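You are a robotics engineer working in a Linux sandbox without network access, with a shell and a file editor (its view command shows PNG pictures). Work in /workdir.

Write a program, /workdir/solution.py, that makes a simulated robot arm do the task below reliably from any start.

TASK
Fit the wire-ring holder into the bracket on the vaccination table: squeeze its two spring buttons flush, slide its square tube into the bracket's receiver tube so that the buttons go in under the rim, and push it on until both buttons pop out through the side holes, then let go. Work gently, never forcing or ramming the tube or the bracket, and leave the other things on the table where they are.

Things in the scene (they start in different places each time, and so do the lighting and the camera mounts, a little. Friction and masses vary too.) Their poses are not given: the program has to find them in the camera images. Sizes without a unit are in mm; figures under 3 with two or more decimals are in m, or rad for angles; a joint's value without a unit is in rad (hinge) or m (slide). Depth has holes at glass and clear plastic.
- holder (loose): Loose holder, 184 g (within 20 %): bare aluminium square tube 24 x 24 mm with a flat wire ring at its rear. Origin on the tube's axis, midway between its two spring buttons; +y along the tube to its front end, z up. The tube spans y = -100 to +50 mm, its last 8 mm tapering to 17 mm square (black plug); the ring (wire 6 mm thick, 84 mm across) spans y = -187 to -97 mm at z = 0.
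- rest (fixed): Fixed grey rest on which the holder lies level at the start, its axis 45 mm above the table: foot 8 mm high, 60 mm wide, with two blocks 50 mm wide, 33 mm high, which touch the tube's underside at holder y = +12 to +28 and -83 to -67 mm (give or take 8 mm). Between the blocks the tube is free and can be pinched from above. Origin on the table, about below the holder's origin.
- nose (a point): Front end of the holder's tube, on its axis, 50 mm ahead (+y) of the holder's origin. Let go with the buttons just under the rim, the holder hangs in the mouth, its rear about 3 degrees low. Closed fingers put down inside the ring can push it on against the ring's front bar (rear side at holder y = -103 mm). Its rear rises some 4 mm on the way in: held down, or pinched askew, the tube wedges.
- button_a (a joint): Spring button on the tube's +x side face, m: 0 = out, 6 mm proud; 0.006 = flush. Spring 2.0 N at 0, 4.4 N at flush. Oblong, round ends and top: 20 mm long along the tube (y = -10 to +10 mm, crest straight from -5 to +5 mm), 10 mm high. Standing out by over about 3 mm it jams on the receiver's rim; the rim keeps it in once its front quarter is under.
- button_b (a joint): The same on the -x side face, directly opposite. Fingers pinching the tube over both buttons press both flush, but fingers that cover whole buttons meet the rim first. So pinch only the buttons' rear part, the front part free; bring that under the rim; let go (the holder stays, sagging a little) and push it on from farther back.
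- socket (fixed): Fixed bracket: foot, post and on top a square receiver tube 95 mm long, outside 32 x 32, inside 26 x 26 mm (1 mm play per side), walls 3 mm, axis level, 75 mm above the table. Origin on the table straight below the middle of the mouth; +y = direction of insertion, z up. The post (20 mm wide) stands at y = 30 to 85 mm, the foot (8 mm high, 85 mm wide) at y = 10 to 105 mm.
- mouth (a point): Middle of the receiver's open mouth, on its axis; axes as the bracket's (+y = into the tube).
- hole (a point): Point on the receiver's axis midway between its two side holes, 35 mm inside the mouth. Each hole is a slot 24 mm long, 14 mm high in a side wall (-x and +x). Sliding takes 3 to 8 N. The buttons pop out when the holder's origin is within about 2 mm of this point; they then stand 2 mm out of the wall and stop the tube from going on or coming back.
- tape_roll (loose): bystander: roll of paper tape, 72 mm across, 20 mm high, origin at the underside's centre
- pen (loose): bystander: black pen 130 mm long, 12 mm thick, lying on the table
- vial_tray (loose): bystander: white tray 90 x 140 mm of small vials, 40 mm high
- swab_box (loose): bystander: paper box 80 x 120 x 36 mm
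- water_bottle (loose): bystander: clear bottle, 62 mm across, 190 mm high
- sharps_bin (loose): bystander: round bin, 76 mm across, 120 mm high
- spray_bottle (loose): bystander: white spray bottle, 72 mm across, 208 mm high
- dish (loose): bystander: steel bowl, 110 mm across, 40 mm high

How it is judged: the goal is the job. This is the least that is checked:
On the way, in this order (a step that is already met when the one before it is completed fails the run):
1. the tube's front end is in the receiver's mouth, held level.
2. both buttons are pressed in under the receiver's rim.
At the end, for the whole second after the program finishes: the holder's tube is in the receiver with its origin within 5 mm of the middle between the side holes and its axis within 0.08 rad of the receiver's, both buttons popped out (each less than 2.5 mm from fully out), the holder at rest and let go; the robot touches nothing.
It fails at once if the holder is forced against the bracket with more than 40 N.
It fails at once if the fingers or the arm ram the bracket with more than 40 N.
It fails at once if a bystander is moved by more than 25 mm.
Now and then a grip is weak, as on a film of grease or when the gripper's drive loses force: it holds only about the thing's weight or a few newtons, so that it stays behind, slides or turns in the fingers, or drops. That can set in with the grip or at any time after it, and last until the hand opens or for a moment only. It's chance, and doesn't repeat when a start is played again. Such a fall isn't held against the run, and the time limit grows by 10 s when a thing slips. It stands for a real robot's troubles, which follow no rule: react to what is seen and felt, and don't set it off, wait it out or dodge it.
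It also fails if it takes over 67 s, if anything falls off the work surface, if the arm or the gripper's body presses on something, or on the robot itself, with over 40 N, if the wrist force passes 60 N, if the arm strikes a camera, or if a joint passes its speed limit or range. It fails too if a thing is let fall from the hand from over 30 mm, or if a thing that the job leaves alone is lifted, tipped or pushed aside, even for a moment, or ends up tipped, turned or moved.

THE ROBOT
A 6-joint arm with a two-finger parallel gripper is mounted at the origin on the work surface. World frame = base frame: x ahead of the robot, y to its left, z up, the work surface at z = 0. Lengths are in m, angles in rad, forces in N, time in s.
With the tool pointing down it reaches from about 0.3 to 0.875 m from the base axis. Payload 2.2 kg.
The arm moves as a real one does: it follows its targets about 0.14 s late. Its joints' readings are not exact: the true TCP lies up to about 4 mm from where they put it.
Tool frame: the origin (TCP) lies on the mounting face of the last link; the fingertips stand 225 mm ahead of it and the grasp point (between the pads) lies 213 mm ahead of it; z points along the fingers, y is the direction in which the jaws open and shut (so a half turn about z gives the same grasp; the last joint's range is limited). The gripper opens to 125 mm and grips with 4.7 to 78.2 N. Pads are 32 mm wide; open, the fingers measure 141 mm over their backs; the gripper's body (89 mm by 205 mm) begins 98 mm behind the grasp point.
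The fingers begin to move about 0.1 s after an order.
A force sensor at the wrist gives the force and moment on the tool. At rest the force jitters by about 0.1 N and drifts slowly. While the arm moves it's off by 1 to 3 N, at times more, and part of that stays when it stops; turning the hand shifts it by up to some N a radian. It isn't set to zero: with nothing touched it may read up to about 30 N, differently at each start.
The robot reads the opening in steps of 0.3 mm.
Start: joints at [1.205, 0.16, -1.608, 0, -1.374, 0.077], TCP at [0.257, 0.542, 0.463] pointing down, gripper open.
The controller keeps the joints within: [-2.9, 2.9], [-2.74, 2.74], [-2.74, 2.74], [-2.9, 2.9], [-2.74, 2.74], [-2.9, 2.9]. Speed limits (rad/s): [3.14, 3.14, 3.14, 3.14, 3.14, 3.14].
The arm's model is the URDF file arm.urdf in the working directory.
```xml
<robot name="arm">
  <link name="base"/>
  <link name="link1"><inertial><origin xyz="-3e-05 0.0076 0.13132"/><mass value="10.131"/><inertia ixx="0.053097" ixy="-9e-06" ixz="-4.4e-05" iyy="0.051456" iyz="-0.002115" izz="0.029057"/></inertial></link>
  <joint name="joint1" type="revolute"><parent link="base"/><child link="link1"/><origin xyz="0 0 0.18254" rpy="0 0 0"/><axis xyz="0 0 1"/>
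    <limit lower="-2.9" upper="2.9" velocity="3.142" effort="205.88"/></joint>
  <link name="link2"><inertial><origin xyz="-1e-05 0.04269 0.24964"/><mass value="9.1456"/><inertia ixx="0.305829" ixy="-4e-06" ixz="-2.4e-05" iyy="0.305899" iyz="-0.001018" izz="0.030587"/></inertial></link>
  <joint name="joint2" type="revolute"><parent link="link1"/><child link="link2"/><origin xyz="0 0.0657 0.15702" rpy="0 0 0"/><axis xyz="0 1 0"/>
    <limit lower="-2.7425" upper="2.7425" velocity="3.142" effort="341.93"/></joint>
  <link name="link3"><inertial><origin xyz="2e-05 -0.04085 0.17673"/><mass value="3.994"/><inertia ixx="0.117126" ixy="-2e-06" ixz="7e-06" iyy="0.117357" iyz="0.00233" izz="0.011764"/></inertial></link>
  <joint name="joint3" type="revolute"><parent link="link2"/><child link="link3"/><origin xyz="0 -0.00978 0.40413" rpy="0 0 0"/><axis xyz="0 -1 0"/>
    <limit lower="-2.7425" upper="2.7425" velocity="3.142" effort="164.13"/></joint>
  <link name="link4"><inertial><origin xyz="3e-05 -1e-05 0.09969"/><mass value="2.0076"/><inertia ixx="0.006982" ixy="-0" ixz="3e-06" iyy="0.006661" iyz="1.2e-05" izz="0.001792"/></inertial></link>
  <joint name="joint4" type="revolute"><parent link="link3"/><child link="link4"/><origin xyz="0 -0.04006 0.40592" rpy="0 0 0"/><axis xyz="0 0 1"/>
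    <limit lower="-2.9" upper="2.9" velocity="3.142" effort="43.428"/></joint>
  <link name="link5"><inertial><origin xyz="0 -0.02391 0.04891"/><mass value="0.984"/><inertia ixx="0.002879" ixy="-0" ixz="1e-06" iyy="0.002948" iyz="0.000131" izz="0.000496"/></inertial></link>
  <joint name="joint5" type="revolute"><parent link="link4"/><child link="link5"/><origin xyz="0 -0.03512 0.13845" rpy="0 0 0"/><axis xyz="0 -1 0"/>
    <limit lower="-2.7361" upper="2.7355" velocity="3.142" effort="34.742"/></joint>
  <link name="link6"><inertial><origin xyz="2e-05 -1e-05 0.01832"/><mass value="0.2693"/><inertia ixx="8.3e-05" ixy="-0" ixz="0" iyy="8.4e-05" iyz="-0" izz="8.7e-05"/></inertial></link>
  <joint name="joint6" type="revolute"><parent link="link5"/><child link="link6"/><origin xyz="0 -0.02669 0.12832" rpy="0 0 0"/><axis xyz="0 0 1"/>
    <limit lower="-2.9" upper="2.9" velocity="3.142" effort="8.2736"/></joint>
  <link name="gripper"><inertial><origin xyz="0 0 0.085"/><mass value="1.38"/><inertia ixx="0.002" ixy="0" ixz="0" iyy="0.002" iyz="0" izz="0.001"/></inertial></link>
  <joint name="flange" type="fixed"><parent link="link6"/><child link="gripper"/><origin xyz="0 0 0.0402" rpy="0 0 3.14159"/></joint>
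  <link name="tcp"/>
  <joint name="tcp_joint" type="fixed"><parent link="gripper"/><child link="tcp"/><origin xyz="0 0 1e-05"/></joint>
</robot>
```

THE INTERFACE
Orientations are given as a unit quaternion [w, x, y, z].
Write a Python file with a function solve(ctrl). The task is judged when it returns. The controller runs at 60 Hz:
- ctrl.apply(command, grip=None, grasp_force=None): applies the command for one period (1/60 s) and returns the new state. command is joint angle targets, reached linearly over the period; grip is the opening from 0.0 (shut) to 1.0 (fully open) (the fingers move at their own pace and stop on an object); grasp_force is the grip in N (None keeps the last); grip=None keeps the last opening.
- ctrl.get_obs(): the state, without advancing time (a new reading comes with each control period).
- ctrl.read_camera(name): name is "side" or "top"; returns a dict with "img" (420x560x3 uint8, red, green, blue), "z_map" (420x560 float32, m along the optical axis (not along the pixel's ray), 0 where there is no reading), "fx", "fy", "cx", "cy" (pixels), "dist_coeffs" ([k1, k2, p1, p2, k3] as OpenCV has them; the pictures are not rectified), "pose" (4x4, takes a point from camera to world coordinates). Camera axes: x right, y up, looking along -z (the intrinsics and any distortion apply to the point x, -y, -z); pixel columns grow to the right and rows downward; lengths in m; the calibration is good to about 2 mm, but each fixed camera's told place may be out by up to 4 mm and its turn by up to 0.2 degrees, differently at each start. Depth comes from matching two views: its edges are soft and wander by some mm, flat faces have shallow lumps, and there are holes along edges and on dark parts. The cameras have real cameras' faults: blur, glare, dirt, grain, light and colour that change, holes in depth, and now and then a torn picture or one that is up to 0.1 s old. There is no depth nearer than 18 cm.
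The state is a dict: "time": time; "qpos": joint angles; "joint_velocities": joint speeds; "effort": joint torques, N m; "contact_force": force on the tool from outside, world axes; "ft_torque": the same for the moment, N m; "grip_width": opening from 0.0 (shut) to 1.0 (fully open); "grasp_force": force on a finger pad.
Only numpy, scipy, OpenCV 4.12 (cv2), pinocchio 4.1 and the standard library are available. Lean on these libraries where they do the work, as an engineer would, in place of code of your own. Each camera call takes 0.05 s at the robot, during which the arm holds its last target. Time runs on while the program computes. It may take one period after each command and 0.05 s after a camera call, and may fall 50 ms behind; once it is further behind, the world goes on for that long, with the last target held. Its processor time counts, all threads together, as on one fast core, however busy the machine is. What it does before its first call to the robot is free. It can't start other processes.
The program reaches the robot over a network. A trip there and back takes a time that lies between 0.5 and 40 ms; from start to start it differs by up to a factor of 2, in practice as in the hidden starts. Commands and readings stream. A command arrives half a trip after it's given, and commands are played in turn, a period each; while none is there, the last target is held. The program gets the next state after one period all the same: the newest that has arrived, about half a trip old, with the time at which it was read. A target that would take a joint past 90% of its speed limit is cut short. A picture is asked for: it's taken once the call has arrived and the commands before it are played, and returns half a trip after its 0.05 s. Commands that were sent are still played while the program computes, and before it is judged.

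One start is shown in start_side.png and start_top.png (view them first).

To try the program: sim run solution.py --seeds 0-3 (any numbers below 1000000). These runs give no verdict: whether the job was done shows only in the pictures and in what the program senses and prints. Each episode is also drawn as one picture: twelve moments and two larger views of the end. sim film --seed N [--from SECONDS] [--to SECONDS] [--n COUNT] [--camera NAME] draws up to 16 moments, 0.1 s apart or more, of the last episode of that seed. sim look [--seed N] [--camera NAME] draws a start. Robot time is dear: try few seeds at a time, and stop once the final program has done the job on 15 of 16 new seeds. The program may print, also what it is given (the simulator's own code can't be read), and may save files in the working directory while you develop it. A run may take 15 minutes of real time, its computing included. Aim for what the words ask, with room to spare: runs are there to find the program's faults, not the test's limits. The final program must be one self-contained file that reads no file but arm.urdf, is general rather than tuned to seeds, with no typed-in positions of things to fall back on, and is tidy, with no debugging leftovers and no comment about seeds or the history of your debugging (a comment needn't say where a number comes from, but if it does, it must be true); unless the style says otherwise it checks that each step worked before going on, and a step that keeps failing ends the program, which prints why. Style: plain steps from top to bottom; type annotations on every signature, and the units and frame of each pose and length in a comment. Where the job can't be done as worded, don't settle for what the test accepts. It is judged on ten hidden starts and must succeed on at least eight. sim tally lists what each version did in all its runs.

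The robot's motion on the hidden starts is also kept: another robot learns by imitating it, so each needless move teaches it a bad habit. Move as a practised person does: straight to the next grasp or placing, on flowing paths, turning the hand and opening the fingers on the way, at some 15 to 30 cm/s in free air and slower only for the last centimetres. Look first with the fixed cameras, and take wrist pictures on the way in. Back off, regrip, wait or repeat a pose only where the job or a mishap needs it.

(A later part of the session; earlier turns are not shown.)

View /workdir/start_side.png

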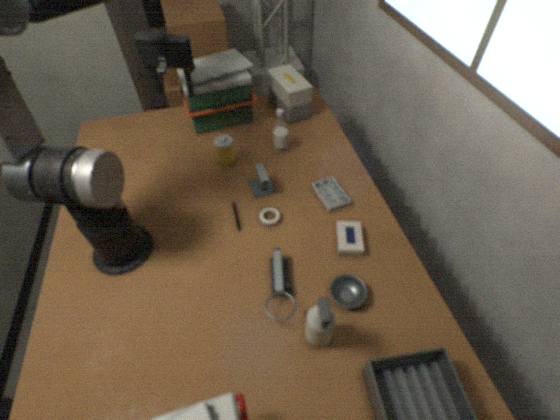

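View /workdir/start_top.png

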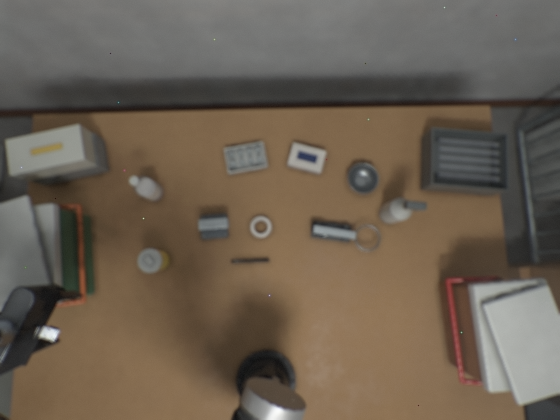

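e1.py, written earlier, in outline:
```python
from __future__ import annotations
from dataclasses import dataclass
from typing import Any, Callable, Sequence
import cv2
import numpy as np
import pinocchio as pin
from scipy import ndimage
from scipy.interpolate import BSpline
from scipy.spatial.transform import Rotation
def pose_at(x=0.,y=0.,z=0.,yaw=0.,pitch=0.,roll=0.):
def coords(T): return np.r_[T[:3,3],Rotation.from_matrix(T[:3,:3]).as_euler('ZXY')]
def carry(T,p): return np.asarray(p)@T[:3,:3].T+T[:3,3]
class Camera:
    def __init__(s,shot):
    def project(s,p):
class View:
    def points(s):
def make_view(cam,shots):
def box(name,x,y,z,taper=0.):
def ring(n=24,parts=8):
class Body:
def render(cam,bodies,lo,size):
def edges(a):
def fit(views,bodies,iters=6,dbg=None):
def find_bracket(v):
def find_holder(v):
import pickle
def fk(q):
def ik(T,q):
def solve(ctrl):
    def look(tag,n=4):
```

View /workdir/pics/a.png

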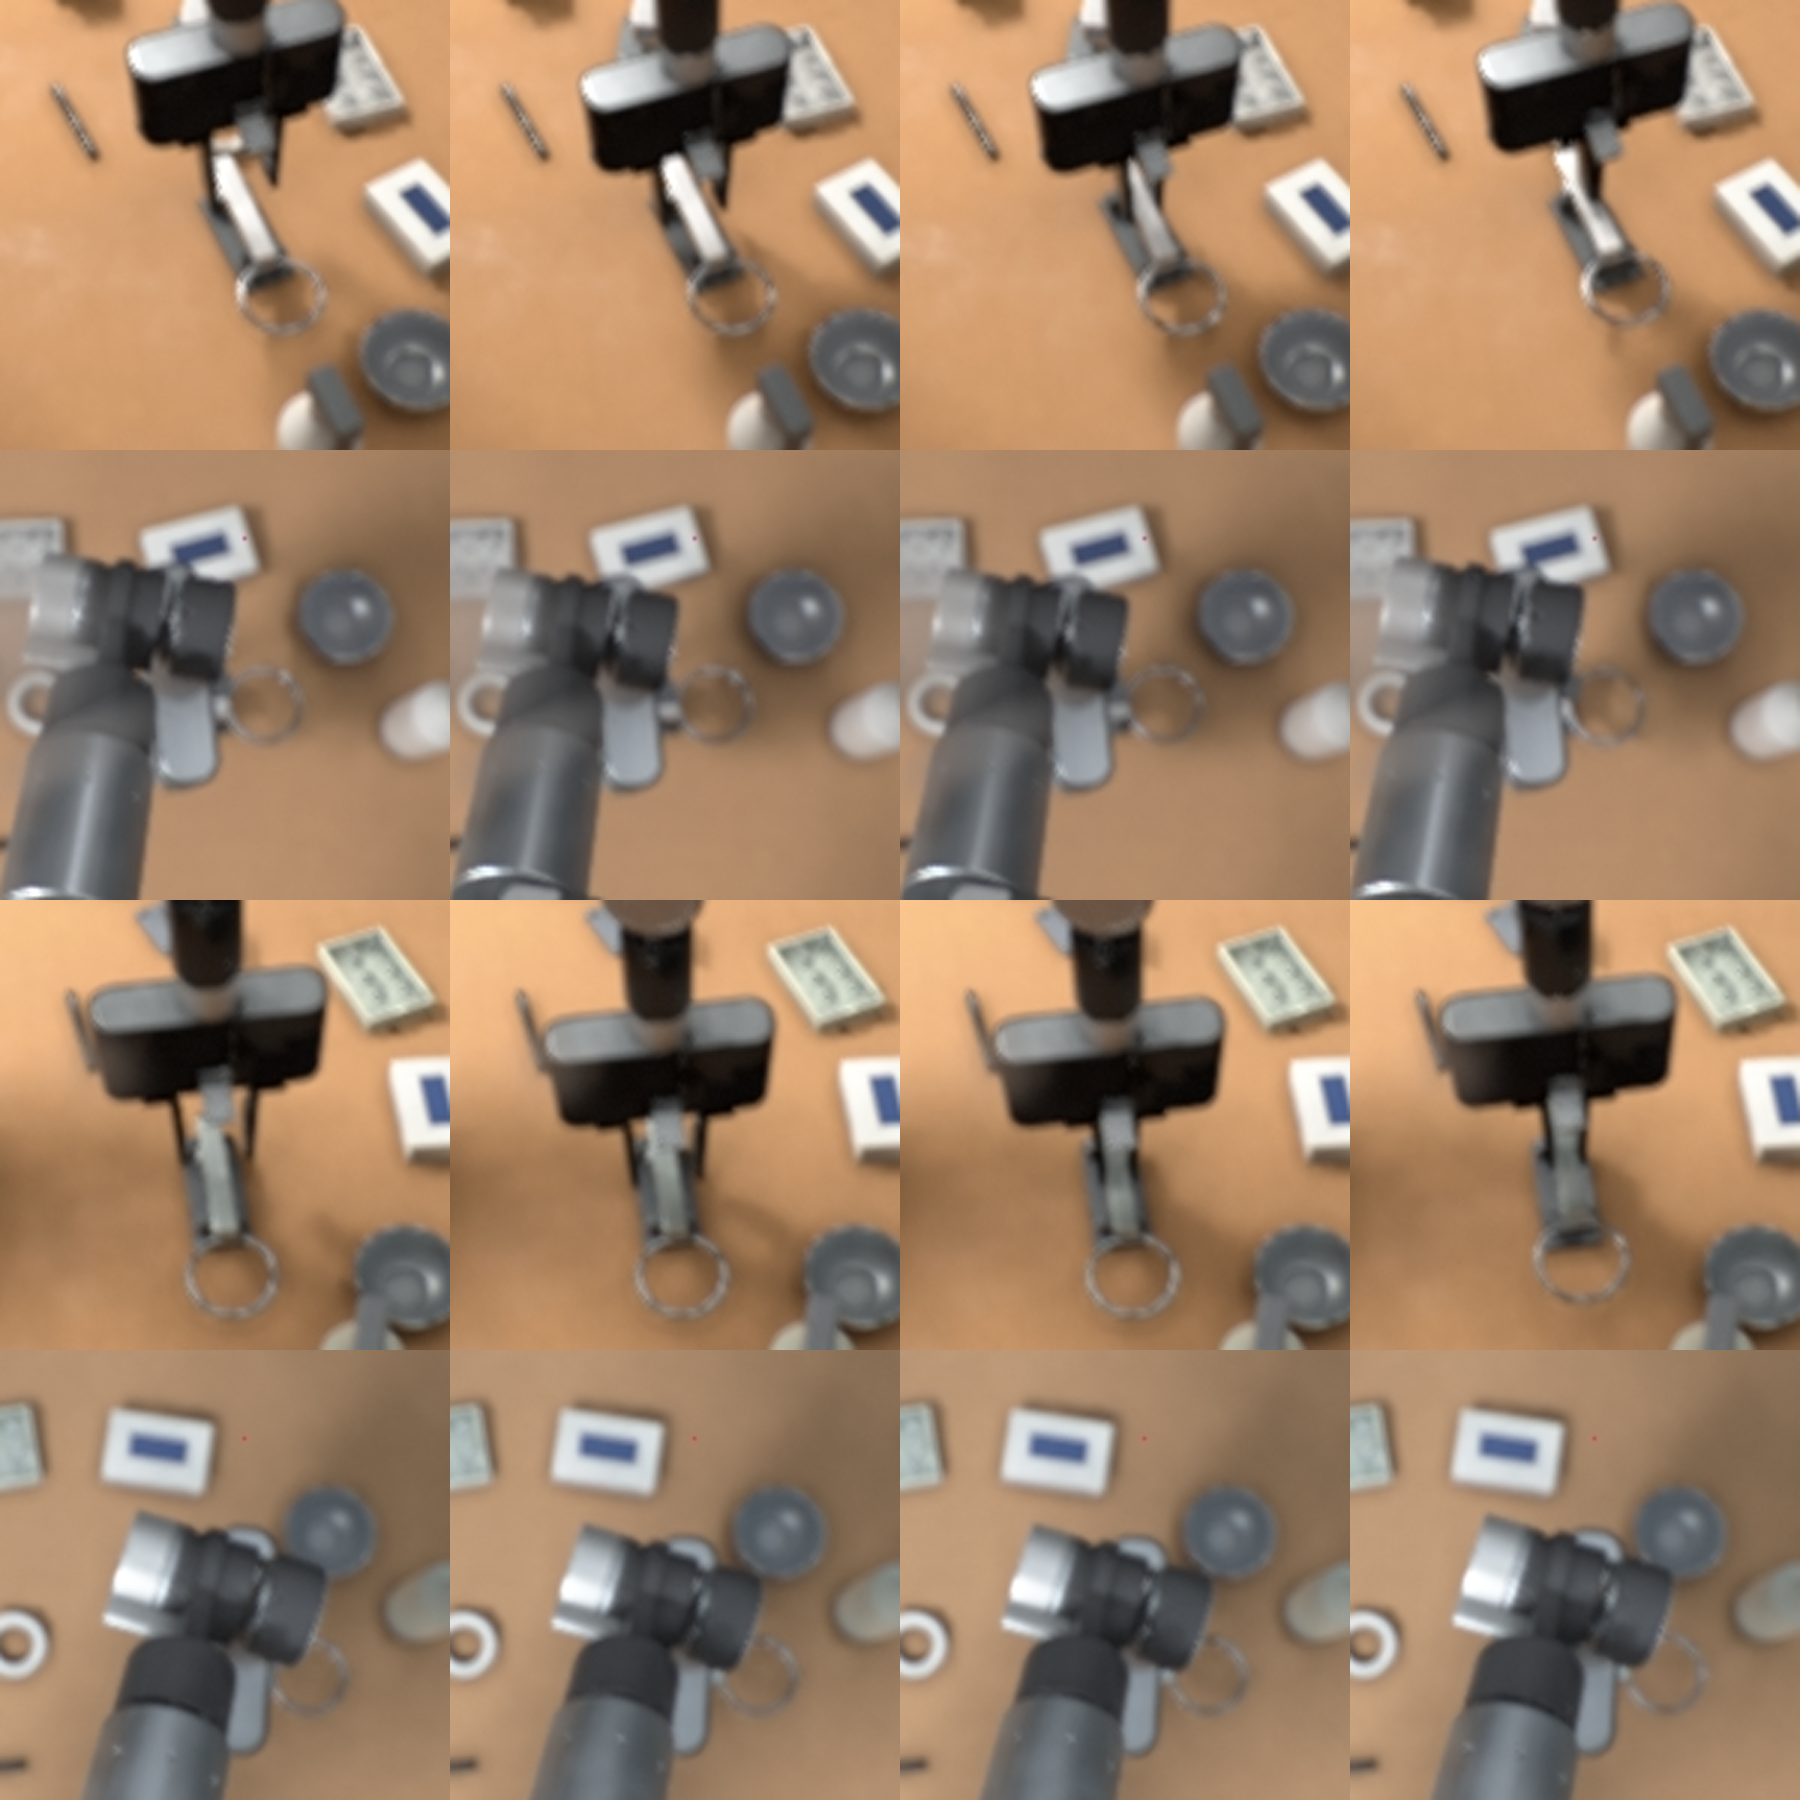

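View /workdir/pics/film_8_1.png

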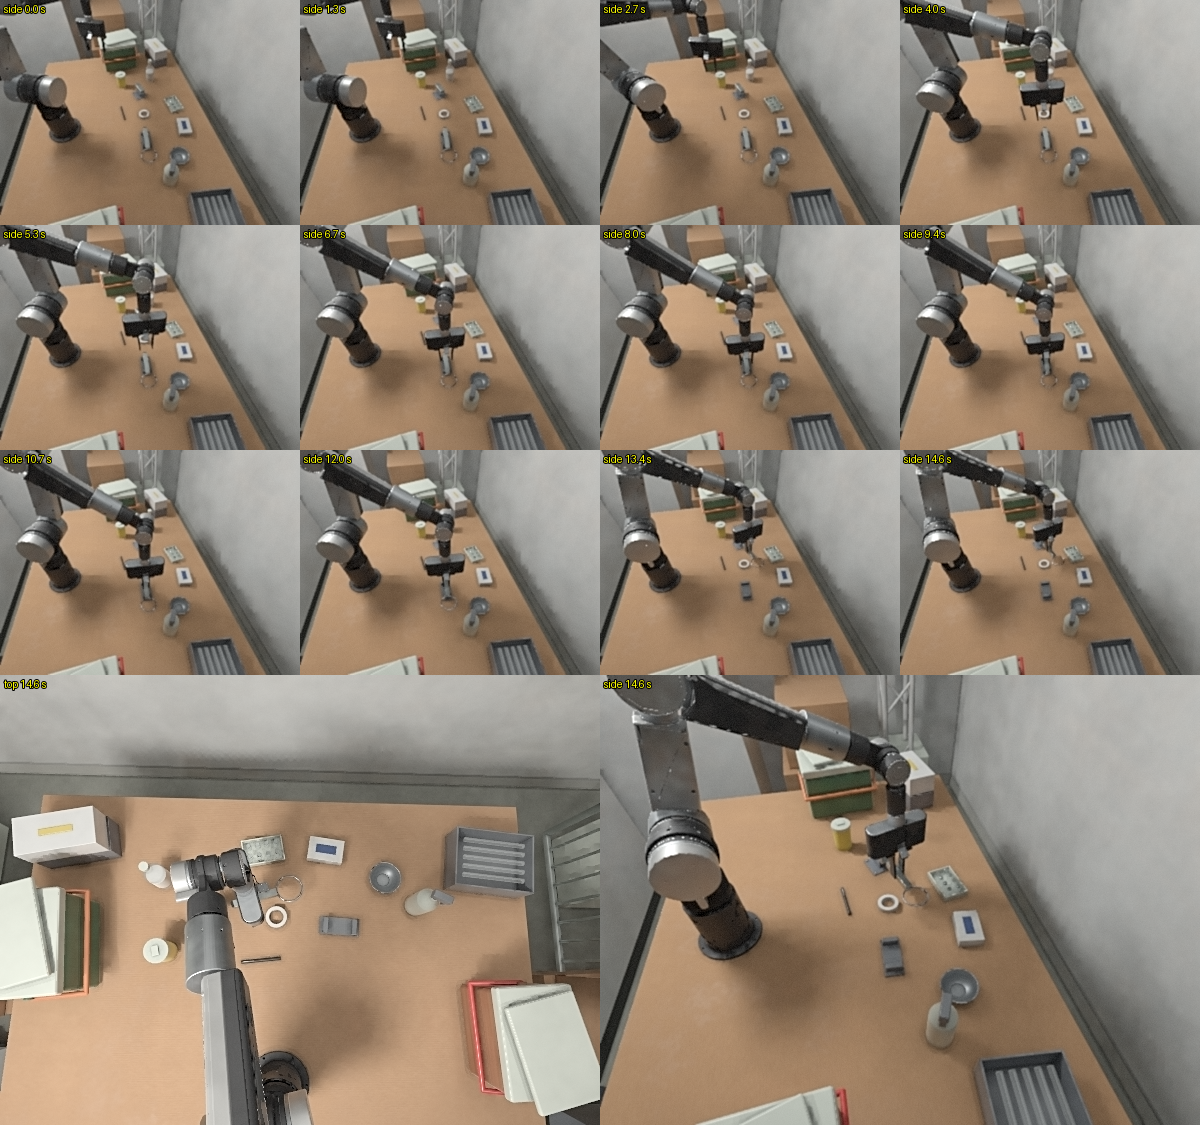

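```bash
cd /workdir; cat > g1.py <<'E'
from e1 import *
np.set_printoptions(precision=1,suppress=True,linewidth=200)
out=[]
for c in ('top','side'):
  ims=[np.zeros((600,600,3),np.uint8)+60 for _ in range(3)]; A=[]
  for f in ('0.37872','0.38055'):
    log,pics=pickle.load(open(f'data/r1_{f}.pkl','rb'))
    cam=Camera(pics['start'][0][c][0])
    for t in pics:
        v=make_view(cam,pics[t][0][c])
        if t=='start': continue
        P=carry(np.linalg.inv(fk(pics[t][1]['qpos'])),v.points())*1e3
        g=ndimage.maximum_filter(np.nan_to_num(v.height),3)-ndimage.minimum_filter(np.nan_to_num(v.height),3)
        k=(abs(P[...,0])<140)&(abs(P[...,1])<140)&(P[...,2]>-40)&(P[...,2]<195)&(g<.04)
        p=P[k]; col=v.img[k][:,::-1]; A.append(p)
        kk=(abs(p[:,0])<12)&(abs(p[:,1])>50)&(abs(p[:,1])<85)&(p[:,2]<80); print(c,f,t,np.median(p[kk,2]))
        for im,(a,b,o) in zip(ims,((0,1,150),(0,2,50),(1,2,50))):
            for pp,cc in zip(p,col): cv2.circle(im,(int((pp[a]+150)*2),int((pp[b]+o)*2)),1,[float(x) for x in cc*1.2+(40,0,0)],-1)
  for im in ims:
    im[::100]=(0,160,0); im[:,::100]=(0,160,0)
  out.append(np.hstack(ims))
cv2.imwrite('pics/a.png',np.vstack(out))
E
python3 g1.py
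```

View /workdir/pics/a.png

```text
top 0.37872 above -0.895270147227345
top 0.37872 at -0.6341487994909745
top 0.37872 grip 0.2609294190459299
top 0.37872 lift 0.02765457866976684
top 0.38055 above -0.5768641665851448
top 0.38055 at -0.12912611801679796
top 0.38055 grip 0.11109076852394706
top 0.38055 lift 0.0256106475786666
side 0.37872 above -0.8243345812800063
side 0.37872 at -1.14054596230298
side 0.37872 grip -1.1386165420770311
side 0.37872 lift -0.6974366877788851
side 0.38055 above -0.8131191909963309
side 0.38055 at -1.0249600676606463
side 0.38055 grip -1.2345149477326345
side 0.38055 lift -0.3120314960461945
```

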